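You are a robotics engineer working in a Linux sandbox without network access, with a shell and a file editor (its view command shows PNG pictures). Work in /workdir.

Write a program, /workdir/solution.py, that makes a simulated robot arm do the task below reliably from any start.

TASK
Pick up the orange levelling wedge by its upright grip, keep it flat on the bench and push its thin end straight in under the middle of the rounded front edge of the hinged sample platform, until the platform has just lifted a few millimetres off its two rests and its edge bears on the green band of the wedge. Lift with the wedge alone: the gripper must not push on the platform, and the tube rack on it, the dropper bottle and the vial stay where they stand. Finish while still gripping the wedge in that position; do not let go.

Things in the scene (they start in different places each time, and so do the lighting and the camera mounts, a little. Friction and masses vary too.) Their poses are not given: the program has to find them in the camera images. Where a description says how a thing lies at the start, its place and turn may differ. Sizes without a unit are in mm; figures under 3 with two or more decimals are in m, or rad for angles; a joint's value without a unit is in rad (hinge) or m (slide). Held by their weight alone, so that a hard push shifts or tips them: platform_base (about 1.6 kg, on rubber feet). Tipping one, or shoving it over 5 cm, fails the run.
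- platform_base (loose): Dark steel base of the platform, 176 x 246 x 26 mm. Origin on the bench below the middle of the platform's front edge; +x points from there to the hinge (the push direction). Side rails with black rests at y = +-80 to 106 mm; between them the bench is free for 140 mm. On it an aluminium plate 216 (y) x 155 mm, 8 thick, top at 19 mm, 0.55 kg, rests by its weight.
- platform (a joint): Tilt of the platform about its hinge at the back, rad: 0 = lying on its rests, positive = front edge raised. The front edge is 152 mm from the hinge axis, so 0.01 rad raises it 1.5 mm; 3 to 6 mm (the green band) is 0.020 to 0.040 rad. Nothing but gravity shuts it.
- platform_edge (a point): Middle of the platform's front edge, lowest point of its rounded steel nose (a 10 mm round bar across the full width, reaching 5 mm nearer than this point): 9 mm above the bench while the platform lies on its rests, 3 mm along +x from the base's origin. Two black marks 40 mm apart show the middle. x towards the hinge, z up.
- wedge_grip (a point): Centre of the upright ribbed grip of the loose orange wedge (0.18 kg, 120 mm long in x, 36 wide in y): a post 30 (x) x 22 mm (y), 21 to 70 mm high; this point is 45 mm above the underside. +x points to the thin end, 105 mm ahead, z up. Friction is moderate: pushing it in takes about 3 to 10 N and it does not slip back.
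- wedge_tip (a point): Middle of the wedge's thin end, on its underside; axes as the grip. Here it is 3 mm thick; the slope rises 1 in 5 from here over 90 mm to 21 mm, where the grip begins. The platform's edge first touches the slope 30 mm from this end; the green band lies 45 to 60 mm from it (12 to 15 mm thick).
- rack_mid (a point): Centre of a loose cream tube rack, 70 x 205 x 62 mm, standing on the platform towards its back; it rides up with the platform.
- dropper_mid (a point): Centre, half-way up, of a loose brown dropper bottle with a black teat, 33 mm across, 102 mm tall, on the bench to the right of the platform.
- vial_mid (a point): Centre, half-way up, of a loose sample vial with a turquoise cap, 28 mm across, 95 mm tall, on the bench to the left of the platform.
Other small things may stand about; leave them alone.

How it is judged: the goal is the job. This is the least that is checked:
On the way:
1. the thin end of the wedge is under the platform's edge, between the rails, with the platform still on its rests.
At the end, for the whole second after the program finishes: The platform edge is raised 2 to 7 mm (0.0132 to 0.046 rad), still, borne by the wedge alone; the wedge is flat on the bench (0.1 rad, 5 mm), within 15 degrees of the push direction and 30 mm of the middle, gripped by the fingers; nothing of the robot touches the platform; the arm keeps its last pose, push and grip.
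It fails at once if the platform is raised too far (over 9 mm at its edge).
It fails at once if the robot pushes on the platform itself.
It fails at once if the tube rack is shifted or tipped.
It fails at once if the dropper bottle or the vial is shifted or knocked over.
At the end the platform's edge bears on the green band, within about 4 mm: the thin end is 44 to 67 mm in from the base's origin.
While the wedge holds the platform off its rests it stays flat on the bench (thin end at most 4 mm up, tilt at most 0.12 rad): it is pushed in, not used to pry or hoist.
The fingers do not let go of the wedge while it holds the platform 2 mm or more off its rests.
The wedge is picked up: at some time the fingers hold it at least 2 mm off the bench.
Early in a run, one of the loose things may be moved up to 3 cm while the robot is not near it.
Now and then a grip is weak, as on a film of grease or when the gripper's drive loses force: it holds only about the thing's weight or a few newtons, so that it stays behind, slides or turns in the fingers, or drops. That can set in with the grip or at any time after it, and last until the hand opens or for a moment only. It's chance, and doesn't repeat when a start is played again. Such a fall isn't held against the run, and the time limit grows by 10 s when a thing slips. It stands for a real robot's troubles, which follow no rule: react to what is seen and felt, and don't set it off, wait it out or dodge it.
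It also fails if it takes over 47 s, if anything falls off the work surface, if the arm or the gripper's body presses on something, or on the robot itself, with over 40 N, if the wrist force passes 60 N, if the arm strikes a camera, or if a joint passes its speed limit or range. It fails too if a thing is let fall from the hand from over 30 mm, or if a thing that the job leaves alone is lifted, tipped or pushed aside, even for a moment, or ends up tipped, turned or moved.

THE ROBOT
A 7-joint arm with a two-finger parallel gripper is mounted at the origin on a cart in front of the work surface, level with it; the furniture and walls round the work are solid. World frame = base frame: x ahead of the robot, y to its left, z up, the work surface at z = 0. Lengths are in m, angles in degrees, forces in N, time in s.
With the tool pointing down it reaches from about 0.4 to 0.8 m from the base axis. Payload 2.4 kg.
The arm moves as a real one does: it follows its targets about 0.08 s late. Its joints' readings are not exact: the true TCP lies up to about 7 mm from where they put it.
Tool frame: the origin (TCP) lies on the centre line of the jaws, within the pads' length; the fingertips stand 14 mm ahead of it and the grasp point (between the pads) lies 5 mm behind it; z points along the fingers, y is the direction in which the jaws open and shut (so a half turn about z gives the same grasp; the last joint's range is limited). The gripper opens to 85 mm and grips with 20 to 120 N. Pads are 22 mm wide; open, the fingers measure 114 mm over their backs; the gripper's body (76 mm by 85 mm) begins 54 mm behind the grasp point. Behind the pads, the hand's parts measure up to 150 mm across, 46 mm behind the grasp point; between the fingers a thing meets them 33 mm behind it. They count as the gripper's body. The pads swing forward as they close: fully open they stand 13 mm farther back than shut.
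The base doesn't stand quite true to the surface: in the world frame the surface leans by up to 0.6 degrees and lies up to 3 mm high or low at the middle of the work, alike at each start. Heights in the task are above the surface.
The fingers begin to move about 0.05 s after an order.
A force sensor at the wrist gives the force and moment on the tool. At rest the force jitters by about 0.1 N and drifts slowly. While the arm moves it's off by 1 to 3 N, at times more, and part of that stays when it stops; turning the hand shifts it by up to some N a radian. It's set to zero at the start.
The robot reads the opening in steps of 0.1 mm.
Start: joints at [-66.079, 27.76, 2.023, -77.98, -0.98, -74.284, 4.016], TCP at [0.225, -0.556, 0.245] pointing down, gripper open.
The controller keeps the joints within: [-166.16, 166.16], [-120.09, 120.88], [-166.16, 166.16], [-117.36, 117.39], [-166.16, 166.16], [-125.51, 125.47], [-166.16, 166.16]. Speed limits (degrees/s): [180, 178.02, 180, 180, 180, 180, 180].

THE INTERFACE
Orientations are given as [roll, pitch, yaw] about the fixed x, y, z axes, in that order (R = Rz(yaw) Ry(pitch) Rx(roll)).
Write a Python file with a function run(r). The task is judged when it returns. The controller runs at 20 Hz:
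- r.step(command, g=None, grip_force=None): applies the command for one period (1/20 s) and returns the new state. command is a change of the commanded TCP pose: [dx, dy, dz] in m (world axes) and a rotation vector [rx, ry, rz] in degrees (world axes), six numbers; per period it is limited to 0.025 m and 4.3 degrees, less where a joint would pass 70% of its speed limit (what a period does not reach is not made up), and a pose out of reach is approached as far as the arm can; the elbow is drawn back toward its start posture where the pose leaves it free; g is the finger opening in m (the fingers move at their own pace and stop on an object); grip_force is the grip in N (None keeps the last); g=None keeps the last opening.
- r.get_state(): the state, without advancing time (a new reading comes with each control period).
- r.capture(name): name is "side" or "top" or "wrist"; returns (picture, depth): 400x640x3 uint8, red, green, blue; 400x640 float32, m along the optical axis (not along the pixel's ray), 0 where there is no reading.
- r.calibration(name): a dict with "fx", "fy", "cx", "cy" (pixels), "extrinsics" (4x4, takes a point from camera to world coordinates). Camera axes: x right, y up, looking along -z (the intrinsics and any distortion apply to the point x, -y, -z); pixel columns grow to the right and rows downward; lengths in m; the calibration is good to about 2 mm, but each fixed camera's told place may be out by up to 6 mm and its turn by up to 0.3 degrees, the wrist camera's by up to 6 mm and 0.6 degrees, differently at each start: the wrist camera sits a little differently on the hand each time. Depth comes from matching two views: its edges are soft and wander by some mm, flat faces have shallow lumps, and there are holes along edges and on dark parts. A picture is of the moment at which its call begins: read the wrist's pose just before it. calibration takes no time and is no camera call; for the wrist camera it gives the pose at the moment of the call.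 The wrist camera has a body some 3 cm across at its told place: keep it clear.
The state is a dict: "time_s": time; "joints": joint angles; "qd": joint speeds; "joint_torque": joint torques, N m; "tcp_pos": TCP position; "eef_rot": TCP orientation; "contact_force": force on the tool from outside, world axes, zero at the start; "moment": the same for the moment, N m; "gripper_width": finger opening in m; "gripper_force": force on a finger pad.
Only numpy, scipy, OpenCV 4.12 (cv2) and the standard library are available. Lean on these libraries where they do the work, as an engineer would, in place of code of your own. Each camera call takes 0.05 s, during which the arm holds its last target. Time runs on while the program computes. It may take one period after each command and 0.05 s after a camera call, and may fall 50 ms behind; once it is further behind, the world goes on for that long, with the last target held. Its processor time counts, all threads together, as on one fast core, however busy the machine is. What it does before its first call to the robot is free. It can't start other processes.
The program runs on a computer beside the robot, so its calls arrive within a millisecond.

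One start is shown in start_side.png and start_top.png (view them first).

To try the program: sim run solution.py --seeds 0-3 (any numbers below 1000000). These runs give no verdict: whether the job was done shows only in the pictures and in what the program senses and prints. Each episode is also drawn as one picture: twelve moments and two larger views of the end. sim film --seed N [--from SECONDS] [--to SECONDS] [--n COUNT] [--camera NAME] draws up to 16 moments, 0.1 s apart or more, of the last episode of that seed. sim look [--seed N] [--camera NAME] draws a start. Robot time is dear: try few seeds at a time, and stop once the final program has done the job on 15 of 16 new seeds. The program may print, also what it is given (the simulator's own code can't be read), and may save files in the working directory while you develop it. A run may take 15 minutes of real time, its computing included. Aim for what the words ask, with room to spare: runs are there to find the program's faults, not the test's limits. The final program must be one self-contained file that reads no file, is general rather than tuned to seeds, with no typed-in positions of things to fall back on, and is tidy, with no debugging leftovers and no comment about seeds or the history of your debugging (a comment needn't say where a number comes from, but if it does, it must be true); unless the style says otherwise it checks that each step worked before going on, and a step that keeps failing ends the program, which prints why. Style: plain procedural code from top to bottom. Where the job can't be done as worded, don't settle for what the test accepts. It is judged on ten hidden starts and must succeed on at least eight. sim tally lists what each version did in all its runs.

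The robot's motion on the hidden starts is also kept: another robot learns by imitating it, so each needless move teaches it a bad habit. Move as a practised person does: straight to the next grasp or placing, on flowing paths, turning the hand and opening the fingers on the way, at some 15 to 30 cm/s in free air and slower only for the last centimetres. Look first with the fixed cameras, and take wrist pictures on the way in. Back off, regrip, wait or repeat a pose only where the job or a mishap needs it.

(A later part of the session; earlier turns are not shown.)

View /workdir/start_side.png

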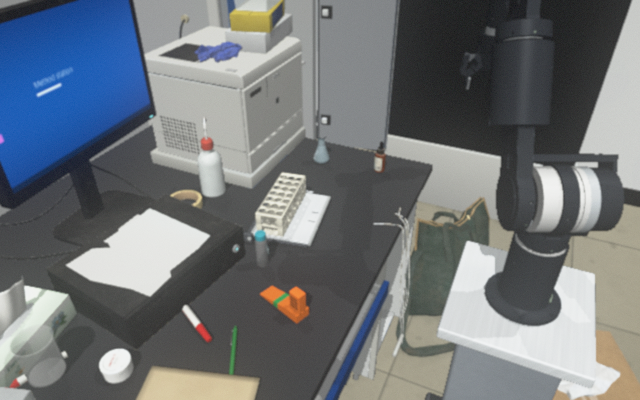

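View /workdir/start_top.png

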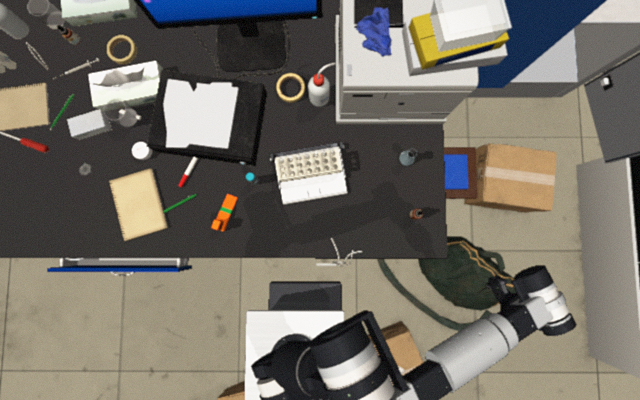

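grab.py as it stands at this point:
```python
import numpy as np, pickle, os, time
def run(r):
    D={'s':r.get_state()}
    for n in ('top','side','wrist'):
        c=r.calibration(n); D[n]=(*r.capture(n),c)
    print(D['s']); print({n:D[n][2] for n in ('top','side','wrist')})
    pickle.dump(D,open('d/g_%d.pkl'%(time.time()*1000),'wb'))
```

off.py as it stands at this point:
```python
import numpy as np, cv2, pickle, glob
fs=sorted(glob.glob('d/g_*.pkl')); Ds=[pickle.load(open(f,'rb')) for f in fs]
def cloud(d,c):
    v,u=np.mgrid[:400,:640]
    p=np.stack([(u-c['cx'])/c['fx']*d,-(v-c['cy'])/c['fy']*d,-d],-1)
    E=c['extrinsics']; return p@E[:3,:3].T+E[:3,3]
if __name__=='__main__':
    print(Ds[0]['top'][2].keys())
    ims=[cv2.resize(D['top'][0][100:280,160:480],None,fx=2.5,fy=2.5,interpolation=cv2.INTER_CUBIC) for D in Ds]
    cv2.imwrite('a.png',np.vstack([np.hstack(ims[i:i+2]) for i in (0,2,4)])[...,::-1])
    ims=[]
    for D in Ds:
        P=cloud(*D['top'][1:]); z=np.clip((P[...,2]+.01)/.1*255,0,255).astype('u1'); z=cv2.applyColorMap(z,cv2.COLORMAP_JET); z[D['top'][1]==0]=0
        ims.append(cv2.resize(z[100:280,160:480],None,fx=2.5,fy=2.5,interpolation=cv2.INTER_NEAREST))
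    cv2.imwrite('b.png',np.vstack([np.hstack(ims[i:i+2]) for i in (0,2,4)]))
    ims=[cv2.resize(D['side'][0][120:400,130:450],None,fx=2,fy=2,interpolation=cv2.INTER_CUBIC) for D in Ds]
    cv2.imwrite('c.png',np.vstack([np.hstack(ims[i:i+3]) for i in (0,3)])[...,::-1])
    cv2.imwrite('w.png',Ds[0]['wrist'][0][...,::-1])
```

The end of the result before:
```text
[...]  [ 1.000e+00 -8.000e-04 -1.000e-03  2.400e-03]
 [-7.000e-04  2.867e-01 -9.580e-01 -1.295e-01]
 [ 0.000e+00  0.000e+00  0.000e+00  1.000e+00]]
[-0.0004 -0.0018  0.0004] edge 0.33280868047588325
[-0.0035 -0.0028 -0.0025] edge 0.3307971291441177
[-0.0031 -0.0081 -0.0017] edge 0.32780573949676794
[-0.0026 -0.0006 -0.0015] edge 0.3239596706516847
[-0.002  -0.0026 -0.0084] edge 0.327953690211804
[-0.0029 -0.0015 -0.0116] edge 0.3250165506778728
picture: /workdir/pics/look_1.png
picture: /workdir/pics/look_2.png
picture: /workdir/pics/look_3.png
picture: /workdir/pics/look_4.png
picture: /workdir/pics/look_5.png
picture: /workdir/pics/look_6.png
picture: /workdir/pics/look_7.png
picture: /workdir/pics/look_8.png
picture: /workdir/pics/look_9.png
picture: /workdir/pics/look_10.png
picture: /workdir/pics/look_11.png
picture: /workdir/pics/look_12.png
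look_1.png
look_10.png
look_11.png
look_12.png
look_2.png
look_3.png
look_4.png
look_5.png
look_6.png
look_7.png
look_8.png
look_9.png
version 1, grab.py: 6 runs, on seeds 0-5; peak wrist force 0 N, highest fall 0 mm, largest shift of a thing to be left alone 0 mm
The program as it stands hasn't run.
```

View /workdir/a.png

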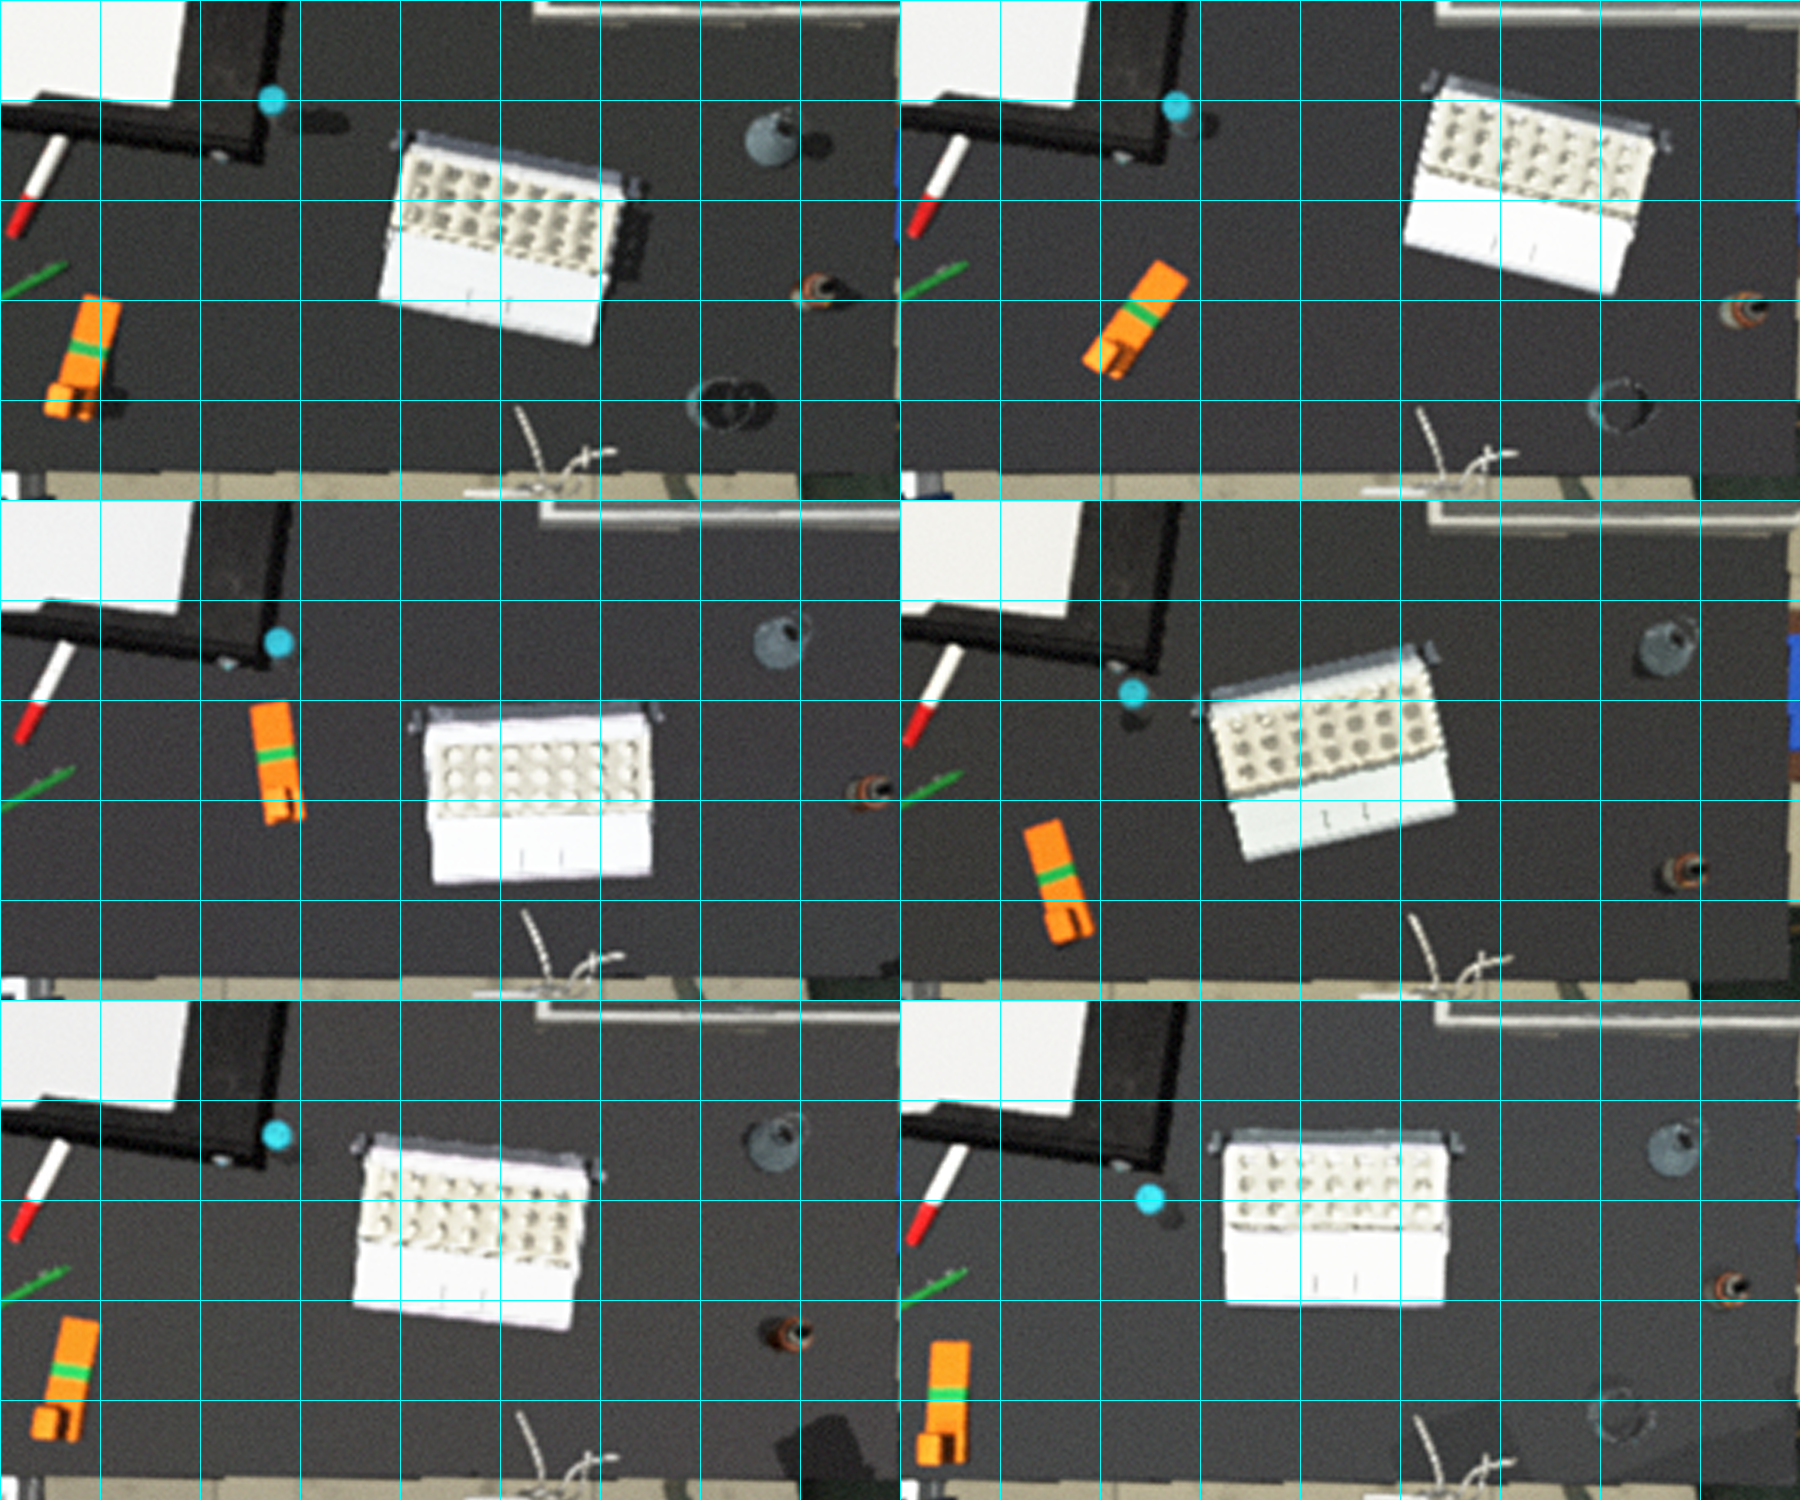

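```bash
cd /workdir; python3 -c "
import cv2,numpy as np
I=[cv2.imread('pics/look_%d.png'%i) for i in range(1,13)]; print(I[0].shape)
I=[cv2.resize(i[110:280,160:480],None,fx=1.8,fy=1.8) for i in I]
cv2.imwrite('a.png',np.vstack([np.hstack(I[i:i+3]) for i in (0,3,6,9)]))"
cat > probe.py <<'E'
import numpy as np, pickle
from scipy.spatial.transform import Rotation as Ro
def run(r):
    L=[]; s=r.get_state(); p=s['tcp_pos'].copy(); R=Ro.from_euler('xyz',s['eef_rot'],degrees=True); pics=[]
    def go(q,yaw,tilt,T,hold=6):
        nonlocal p,R
        R1=Ro.from_euler('z',yaw,degrees=True)*Ro.from_euler('y',tilt,degrees=True)*Ro.from_euler('x',180,degrees=True)
        n=int(T*20); u=np.linspace(0,1,n+1); w=np.diff(u*u*(3-2*u)); dv=(R1*R.inv()).as_rotvec(degrees=True); dp=np.array(q)-p
        for k in w: L.append(r.step([*(dp*k),*(dv*k)]))
        for _ in range(hold): L.append(r.step([0]*6))
        p=np.array(q,float); R=R1; s=L[-1]; print(q,yaw,tilt,s['tcp_pos'].round(4),s['eef_rot'].round(2),s['joints'].round(1),s['contact_force'].round(2))
        c=r.calibration('wrist'); pics.append((s,*r.capture('wrist'),c))
    go([.45,-.25,.22],-20,20,1.8)
    go([.42,-.1,.14],0,20,1.2)
    go([.40,.3,.14],-10,20,1.8)
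    go([.36,-.1,.10],0,25,1.8)
    go([.25,-.1,.07],0,25,1.8)
    pickle.dump((L,pics),open('d/probe.pkl','wb'))
E
sim run probe.py --seeds 0
```

View /workdir/a.png

```text
(400, 640, 3)
seed 0: ran (11.45 s)
  peaks (forces smoothed over 0.04 s; joint_speed as a share of its limit): {'wrist_N': 0.81, 'joint_speed': 0.29}
  printed:
    [0.45, -0.25, 0.22] -20 20 [ 0.4496 -0.251   0.2213] [179.94  19.89 -20.06] [-33.2  29.7  13.1 -81.   -6.7 -90.    0.6] [-1.34 -0.27  0.32]
    [0.42, -0.1, 0.14] 0 20 [ 0.4196 -0.101   0.1414] [ 1.7994e+02  1.9880e+01 -6.0000e-02] [ -14.9   25.2    9.9 -101.    -6.2  -74.1   -2.3] [-1.74 -0.63  0.34]
    [0.4, 0.3, 0.14] -10 20 [0.4002 0.2991 0.1411] [179.99  19.87 -10.08] [ 23.   29.4  13.5 -92.4   7.8 -73.1  42.4] [-1.37 -0.41  0.43]
    [0.36, -0.1, 0.1] 0 25 [ 0.3599 -0.1003  0.1011] [-1.7996e+02  2.4880e+01 -3.0000e-02] [  -5.2   28.4   -3.3 -106.3   -2.   -70.1   -7.2] [-1.51 -0.45  0.62]
    [0.25, -0.1, 0.07] 0 25 [ 0.2502 -0.1004  0.0712] [1.7998e+02 2.4840e+01 2.0000e-02] [  20.3   34.5  -37.  -117.2   15.4  -59.9  -26.6] [-1.5  -0.73  0.84]
seed 0 drawn, picture: /workdir/pics/film_7_0.png
1 run
```

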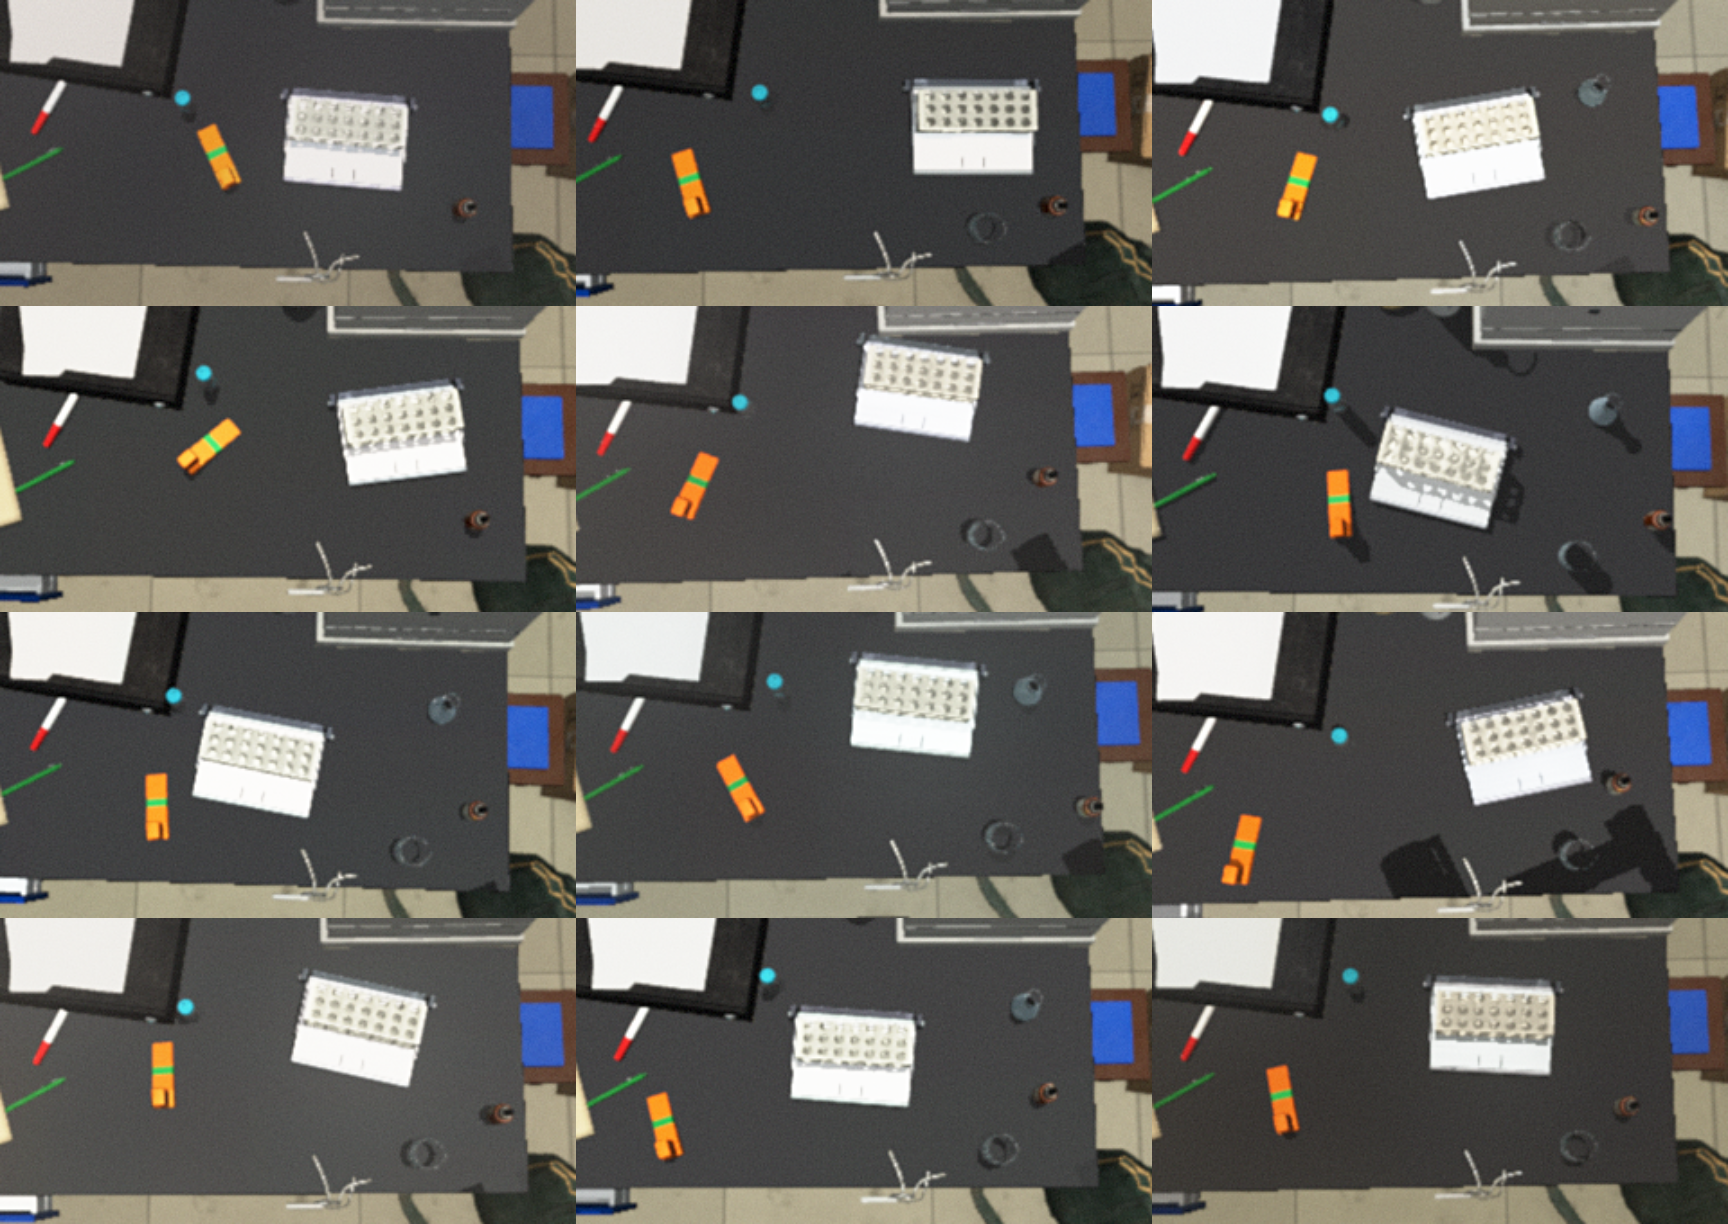

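```bash
cd /workdir; sed -i '/print/d' grab.py; sim run grab.py --seeds 7,14 | tail -3; cat > t2.py <<'E'
from off import *
from scipy.optimize import least_squares
from scipy.spatial.transform import Rotation as Ro
L,pics=pickle.load(open('d/probe.pkl','rb'))
ims=[]
for s,rgb,d,c in pics[1:]:
    P=cloud(d,c); z=cv2.applyColorMap(np.clip((P[...,2]+.01)/.1*255,0,255).astype('u1'),cv2.COLORMAP_JET); z[d==0]=0
    ims.append(np.hstack([rgb[...,::-1],z])); print(d[d>0].min())
cv2.imwrite('w.png',np.vstack(ims))
print(len(Ds)); ims=[]
for D in Ds[6:]:
  row=[]
  for cam in('top','side'):
    rgb,d,c=D[cam]; P=cloud(d,c); z=cv2.applyColorMap(np.clip((P[...,2]+.015)/.1*255,0,255).astype('u1'),cv2.COLORMAP_JET); z[d==0]=0
    sl=np.s_[140:270,310:450] if cam=='top' else np.s_[130:260,290:430]
    row+=[cv2.resize(a[sl],None,fx=3.5,fy=3.5,interpolation=cv2.INTER_CUBIC) for a in (rgb[...,::-1],z)]
  ims.append(np.hstack(row))
cv2.imwrite('b.png',np.vstack(ims))
E
python3 t2.py
```

View /workdir/w.png

View /workdir/b.png

View /workdir/pics/film_7_0.png

```text
seed 14: ran (1.45 s)
  peaks (forces smoothed over 0.04 s; joint_speed as a share of its limit): {'wrist_N': 0.01, 'joint_speed': 0.0}
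2 run
0.074997716
0.07515989
0.07483124
0.07514723
8
```

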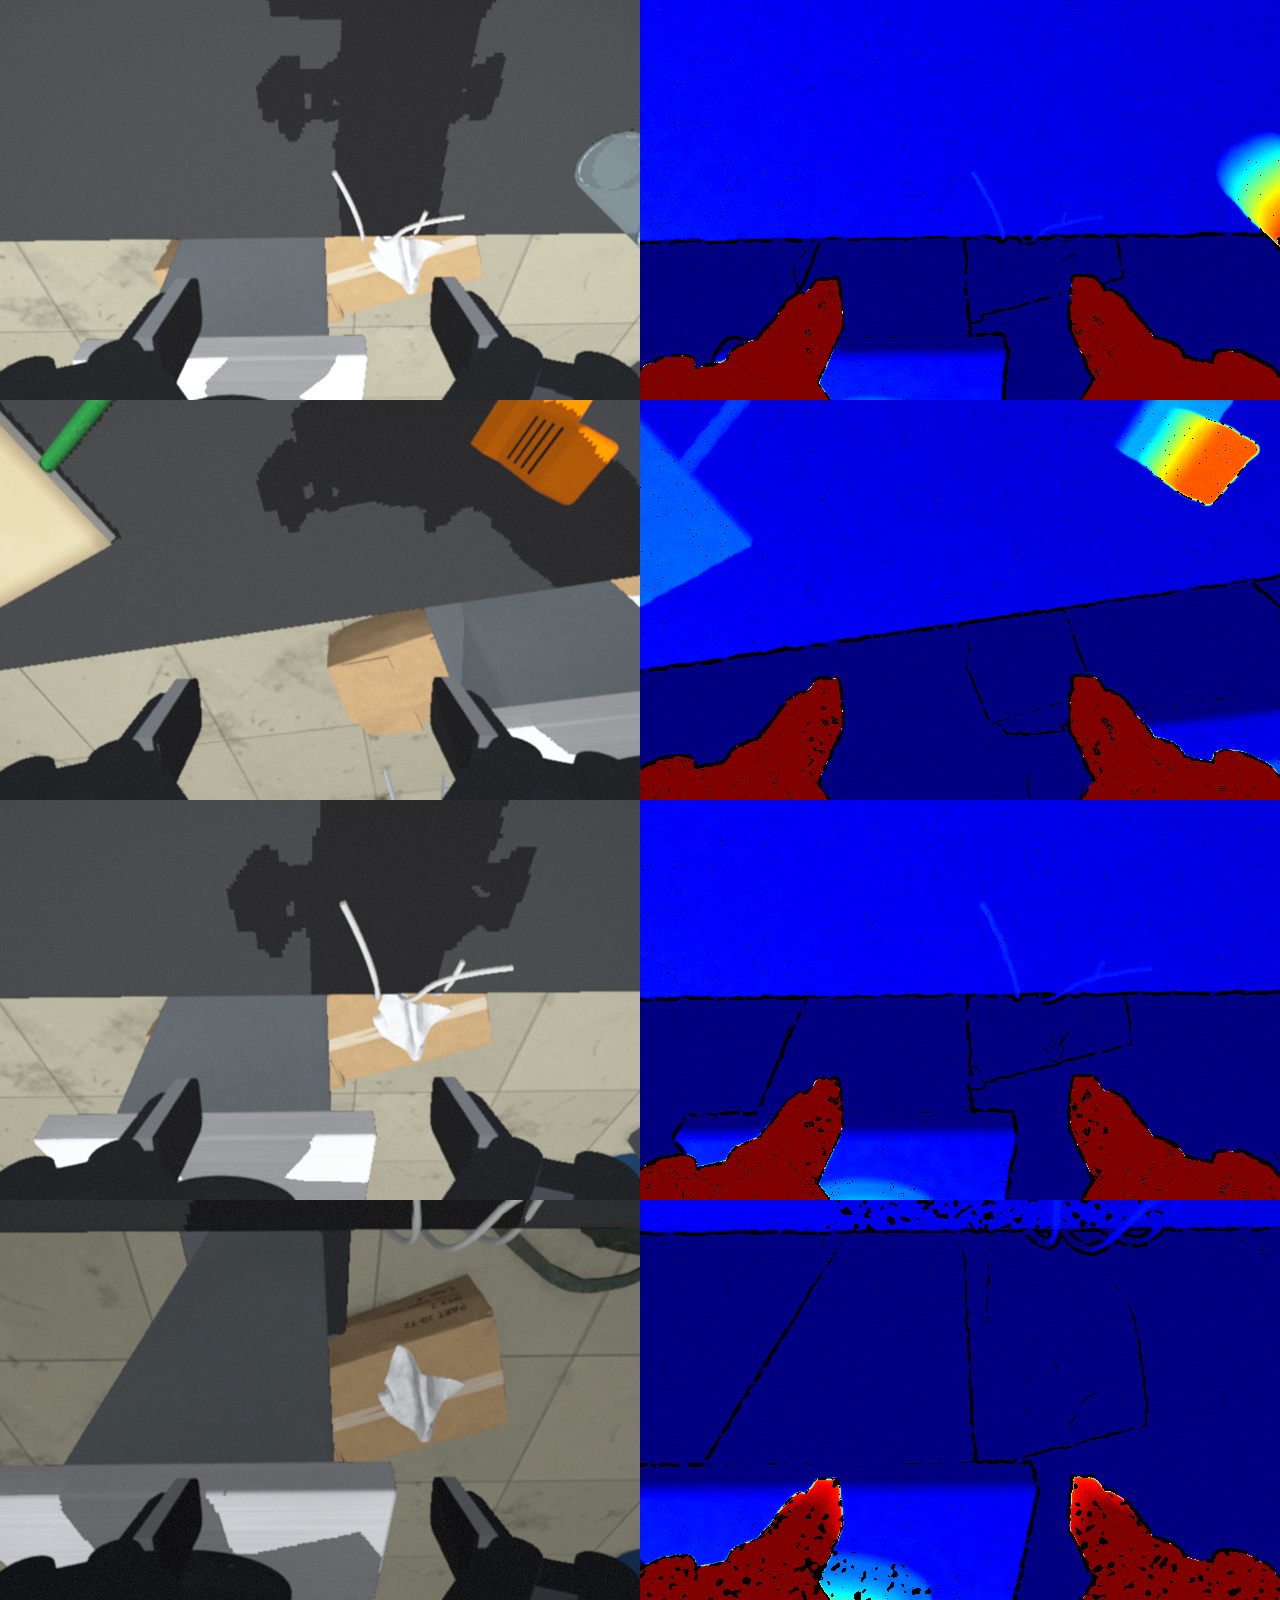

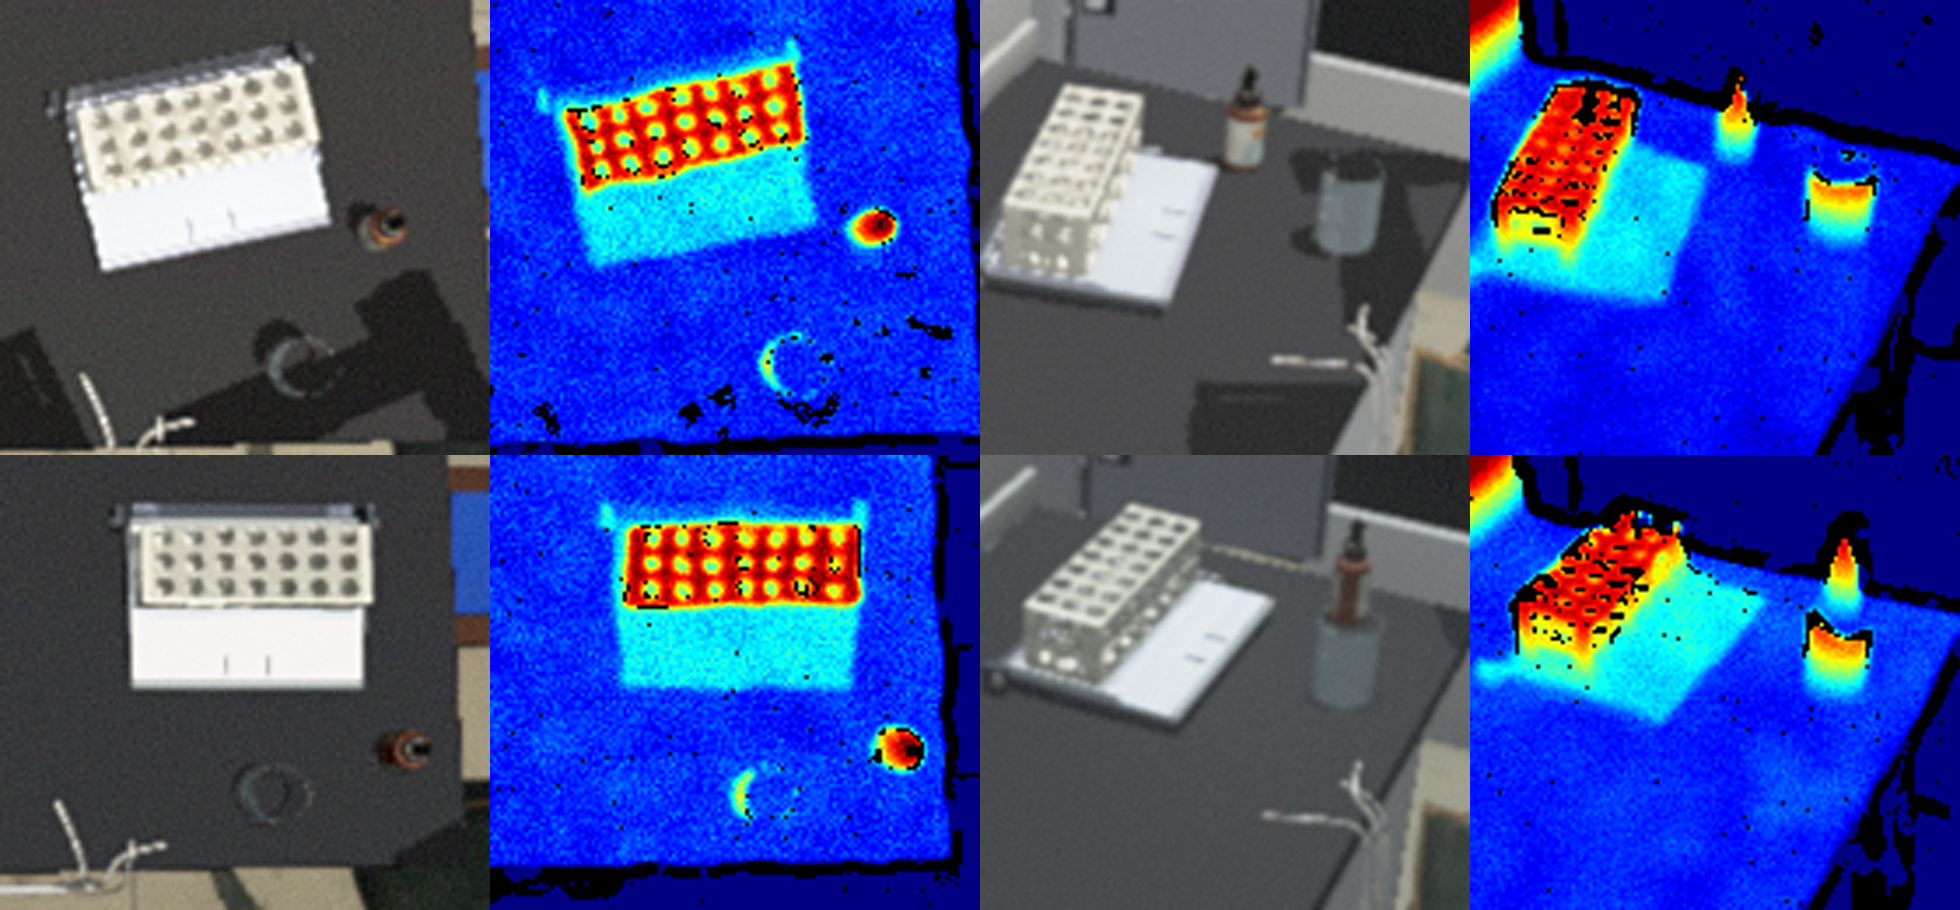

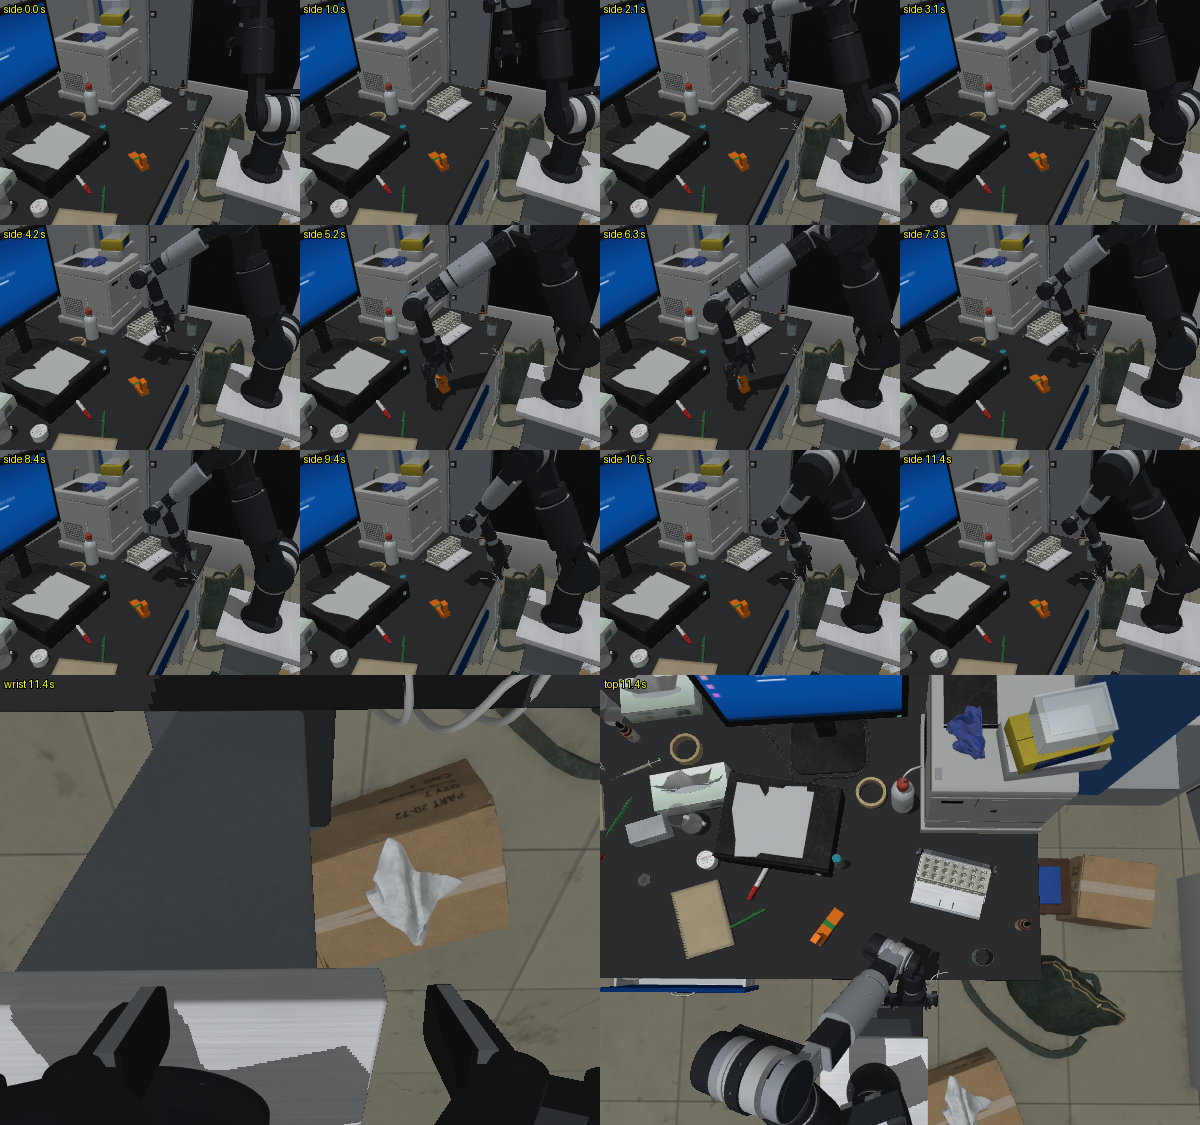

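```bash
cd /workdir; cat > t3.py <<'E'
from off import *
from scipy.optimize import least_squares
from scipy.spatial.transform import Rotation as Ro
L,pics=pickle.load(open('d/probe.pkl','rb'))
q=np.radians([s['joints'] for s in L]); P=np.array([s['tcp_pos'] for s in L]); R=Ro.from_euler('xyz',[s['eef_rot'] for s in L],degrees=True)
import itertools
best=[]
for sg in itertools.product([1,-1],repeat=7):
    M=Ro.identity(len(q)); Ms=[]
    for i,a in enumerate('zyzyzyz'): M=M*Ro.from_euler(a,sg[i]*q[:,i]); Ms.append(M.as_matrix())
    e=(M.inv()*R); best.append(((e*e.mean().inv()).magnitude().std(),sg,Ms))
best.sort(key=lambda b:b[0]); print(best[0][:2]); Ms=best[0][2]
A=np.concatenate([Ms[i][:,:,j:j+1] for i,j in[(0,2),(1,2),(2,0),(2,1),(3,0),(3,2),(4,1),(5,0),(5,2),(0,0),(0,1)]],2).reshape(-1,11)
x=np.linalg.lstsq(A,P.ravel(),rcond=None)[0]; print(x.round(4),np.abs(A@x-P.ravel()).max())
for s in L[-45::3]: print(s['tcp_pos'].round(3),s['joints'].round(1),s['contact_force'].round(1))
s,rgb,d,c=pics[1]; Pw=cloud(d,c); Rm=Ro.from_euler('xyz',s['eef_rot'],degrees=True).as_matrix(); Q=(Pw-s['tcp_pos'])@Rm
m=(d>0)&(d<.2); Q=Q[m]
for z in np.arange(.01,-.07,-.005):
    k=abs(Q[:,2]-z)<.002
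    for sg in(1,-1):
        K=Q[k&(Q[:,1]*sg>0)]
        if len(K)>5: print(round(z,3),sg,(np.percentile(K[:,0],[2,50,98])*1e3).round(1),(np.percentile(K[:,1],[2,50,98])*1e3).round(1))
E
python3 t3.py
```

```text
(np.float64(1.7535846889935534e-16), (1, 1, 1, -1, 1, -1, 1))
[ 0.2676  0.4399 -0.     -0.0644 -0.      0.4066 -0.0463  0.      0.3003
  0.      0.0764] 6.38378239159465e-16
[ 0.36  -0.1    0.101] [  -5.2   28.4   -3.2 -106.3   -2.   -70.1   -7.2] [-1.5 -0.5  0.6]
[ 0.36  -0.1    0.101] [  -5.1   28.4   -3.3 -106.2   -2.   -70.1   -7.2] [-1.5 -0.4  0.5]
[ 0.36  -0.101  0.1  ] [  -5.1   28.4   -3.4 -106.4   -2.   -69.9   -7.3] [-1.4 -0.5  0.8]
[ 0.353 -0.101  0.098] [  -4.9   28.1   -3.6 -107.4   -2.   -69.3   -7.4] [-1.8 -1.1  0.9]
[ 0.344 -0.101  0.096] [  -4.8   27.5   -4.  -108.8   -2.   -68.4   -7.6] [-1.4 -0.5  0.7]
[ 0.333 -0.101  0.094] [  -4.6   26.8   -4.4 -110.6   -2.   -67.2   -7.8] [-1.5 -1.5  0.2]
[ 0.32 -0.1   0.09] [  -4.2   26.1   -5.1 -112.6   -1.8  -65.9   -8.2] [-1.2 -0.5  0.4]
[ 0.307 -0.1    0.086] [  -3.4   25.6   -6.3 -114.6   -1.5  -64.5   -8.8] [-2.3 -1.1  0.4]
[ 0.293 -0.1    0.083] [  -1.2   25.5   -9.3 -116.2   -0.4  -63.1  -10.2] [-1.8 -0.8  0.6]
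[ 0.28 -0.1   0.08] [   3.9   26.5  -15.7 -116.9    2.5  -61.8  -13.3] [-1.5 -0.7  0.8]
[ 0.269 -0.1    0.077] [  10.1   28.7  -23.5 -117.1    6.5  -60.8  -17.5] [-2.  -0.7  1.1]
[ 0.259 -0.1    0.074] [  15.3   31.2  -30.2 -117.2   10.6  -60.2  -21.7] [-1.5 -0.6  0.4]
[ 0.253 -0.1    0.072] [  18.9   33.4  -34.9 -117.2   13.8  -60.   -25. ] [-1.6 -0.6  0.5]
[ 0.25  -0.101  0.071] [  20.3   34.5  -36.9 -117.2   15.3  -59.9  -26.5] [-1.5 -0.6  0.8]
[ 0.25  -0.1    0.071] [  20.4   34.5  -37.  -117.2   15.4  -59.9  -26.6] [-1.5 -0.7  0.7]
0.01 1 [-46.7 -10.5  -1.3] [ 48.   57.5 106.3]
0.01 -1 [-44.7 -28.   -5.6] [-124.1  -60.4  -45.9]
0.005 1 [-28.8  -8.9   1.4] [46.3 47.9 70.5]
0.005 -1 [-38.1 -11.7   0.8] [-101.9  -52.2  -44.1]
0.0 1 [-26.1  -2.4   5.4] [45.  45.6 77.8]
0.0 -1 [-28.6  -9.1   3.9] [-71.6 -42.9 -42.1]
-0.005 1 [-20.5  -1.4   7.6] [43.9 44.4 64.4]
-0.005 -1 [-31.   -1.8   6.2] [-65.1 -41.4 -40.9]
-0.01 1 [-17.8   3.    8.2] [43.8 44.5 61. ]
-0.01 -1 [-23.2   1.2   7.5] [-72.4 -41.5 -40.8]
-0.015 1 [-16.9   3.5   8.2] [44.  44.7 58.6]
-0.015 -1 [-19.9   2.7   7.7] [-69.1 -41.6 -40.6]
-0.02 1 [-15.3   3.4   8.2] [44.1 44.9 63.5]
-0.02 -1 [-16.    3.1   7.7] [-58.1 -41.7 -40.8]
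-0.025 1 [-13.1   3.4   8. ] [44.  44.8 66.9]
-0.025 -1 [-14.4   3.1   7.7] [-57.6 -41.5 -40.8]
-0.03 1 [-11.7   3.6   8.1] [44.  44.8 60. ]
-0.03 -1 [-12.2   3.    7.8] [-60.2 -41.5 -40.7]
-0.035 1 [-7.2  5.   8.2] [43.9 45.  68.4]
-0.035 -1 [-8.5  4.5  7.9] [-72.3 -41.6 -40.4]
-0.04 1 [-2.6  5.2  8.7] [43.8 46.6 75.8]
-0.04 -1 [-2.7  4.5  8.1] [-69.  -42.9 -40.6]
-0.045 1 [ 2.5  8.4 10.4] [43.1 53.7 74.6]
-0.045 -1 [ 1.3  8.2 10.3] [-69.2 -48.2 -38.5]
-0.05 1 [ 3.1  8.5 10.3] [41.4 56.4 74. ]
-0.05 -1 [ 2.6  8.1 10.1] [-69.3 -51.4 -38. ]
-0.055 1 [ 1.2  8.4 10.7] [40.  60.8 74.6]
-0.055 -1 [ 1.7  8.  10. ] [-70.2 -56.6 -36.6]
-0.06 1 [ 6.3  8.9 13.9] [32.9 64.  73.1]
-0.06 -1 [ 6.2  8.5 13.7] [-67.5 -59.7 -28.8]
-0.065 1 [12.4 13.6 14.5] [28.7 35.6 44. ]
-0.065 -1 [11.8 13.4 14.3] [-39.8 -31.5 -25. ]
```

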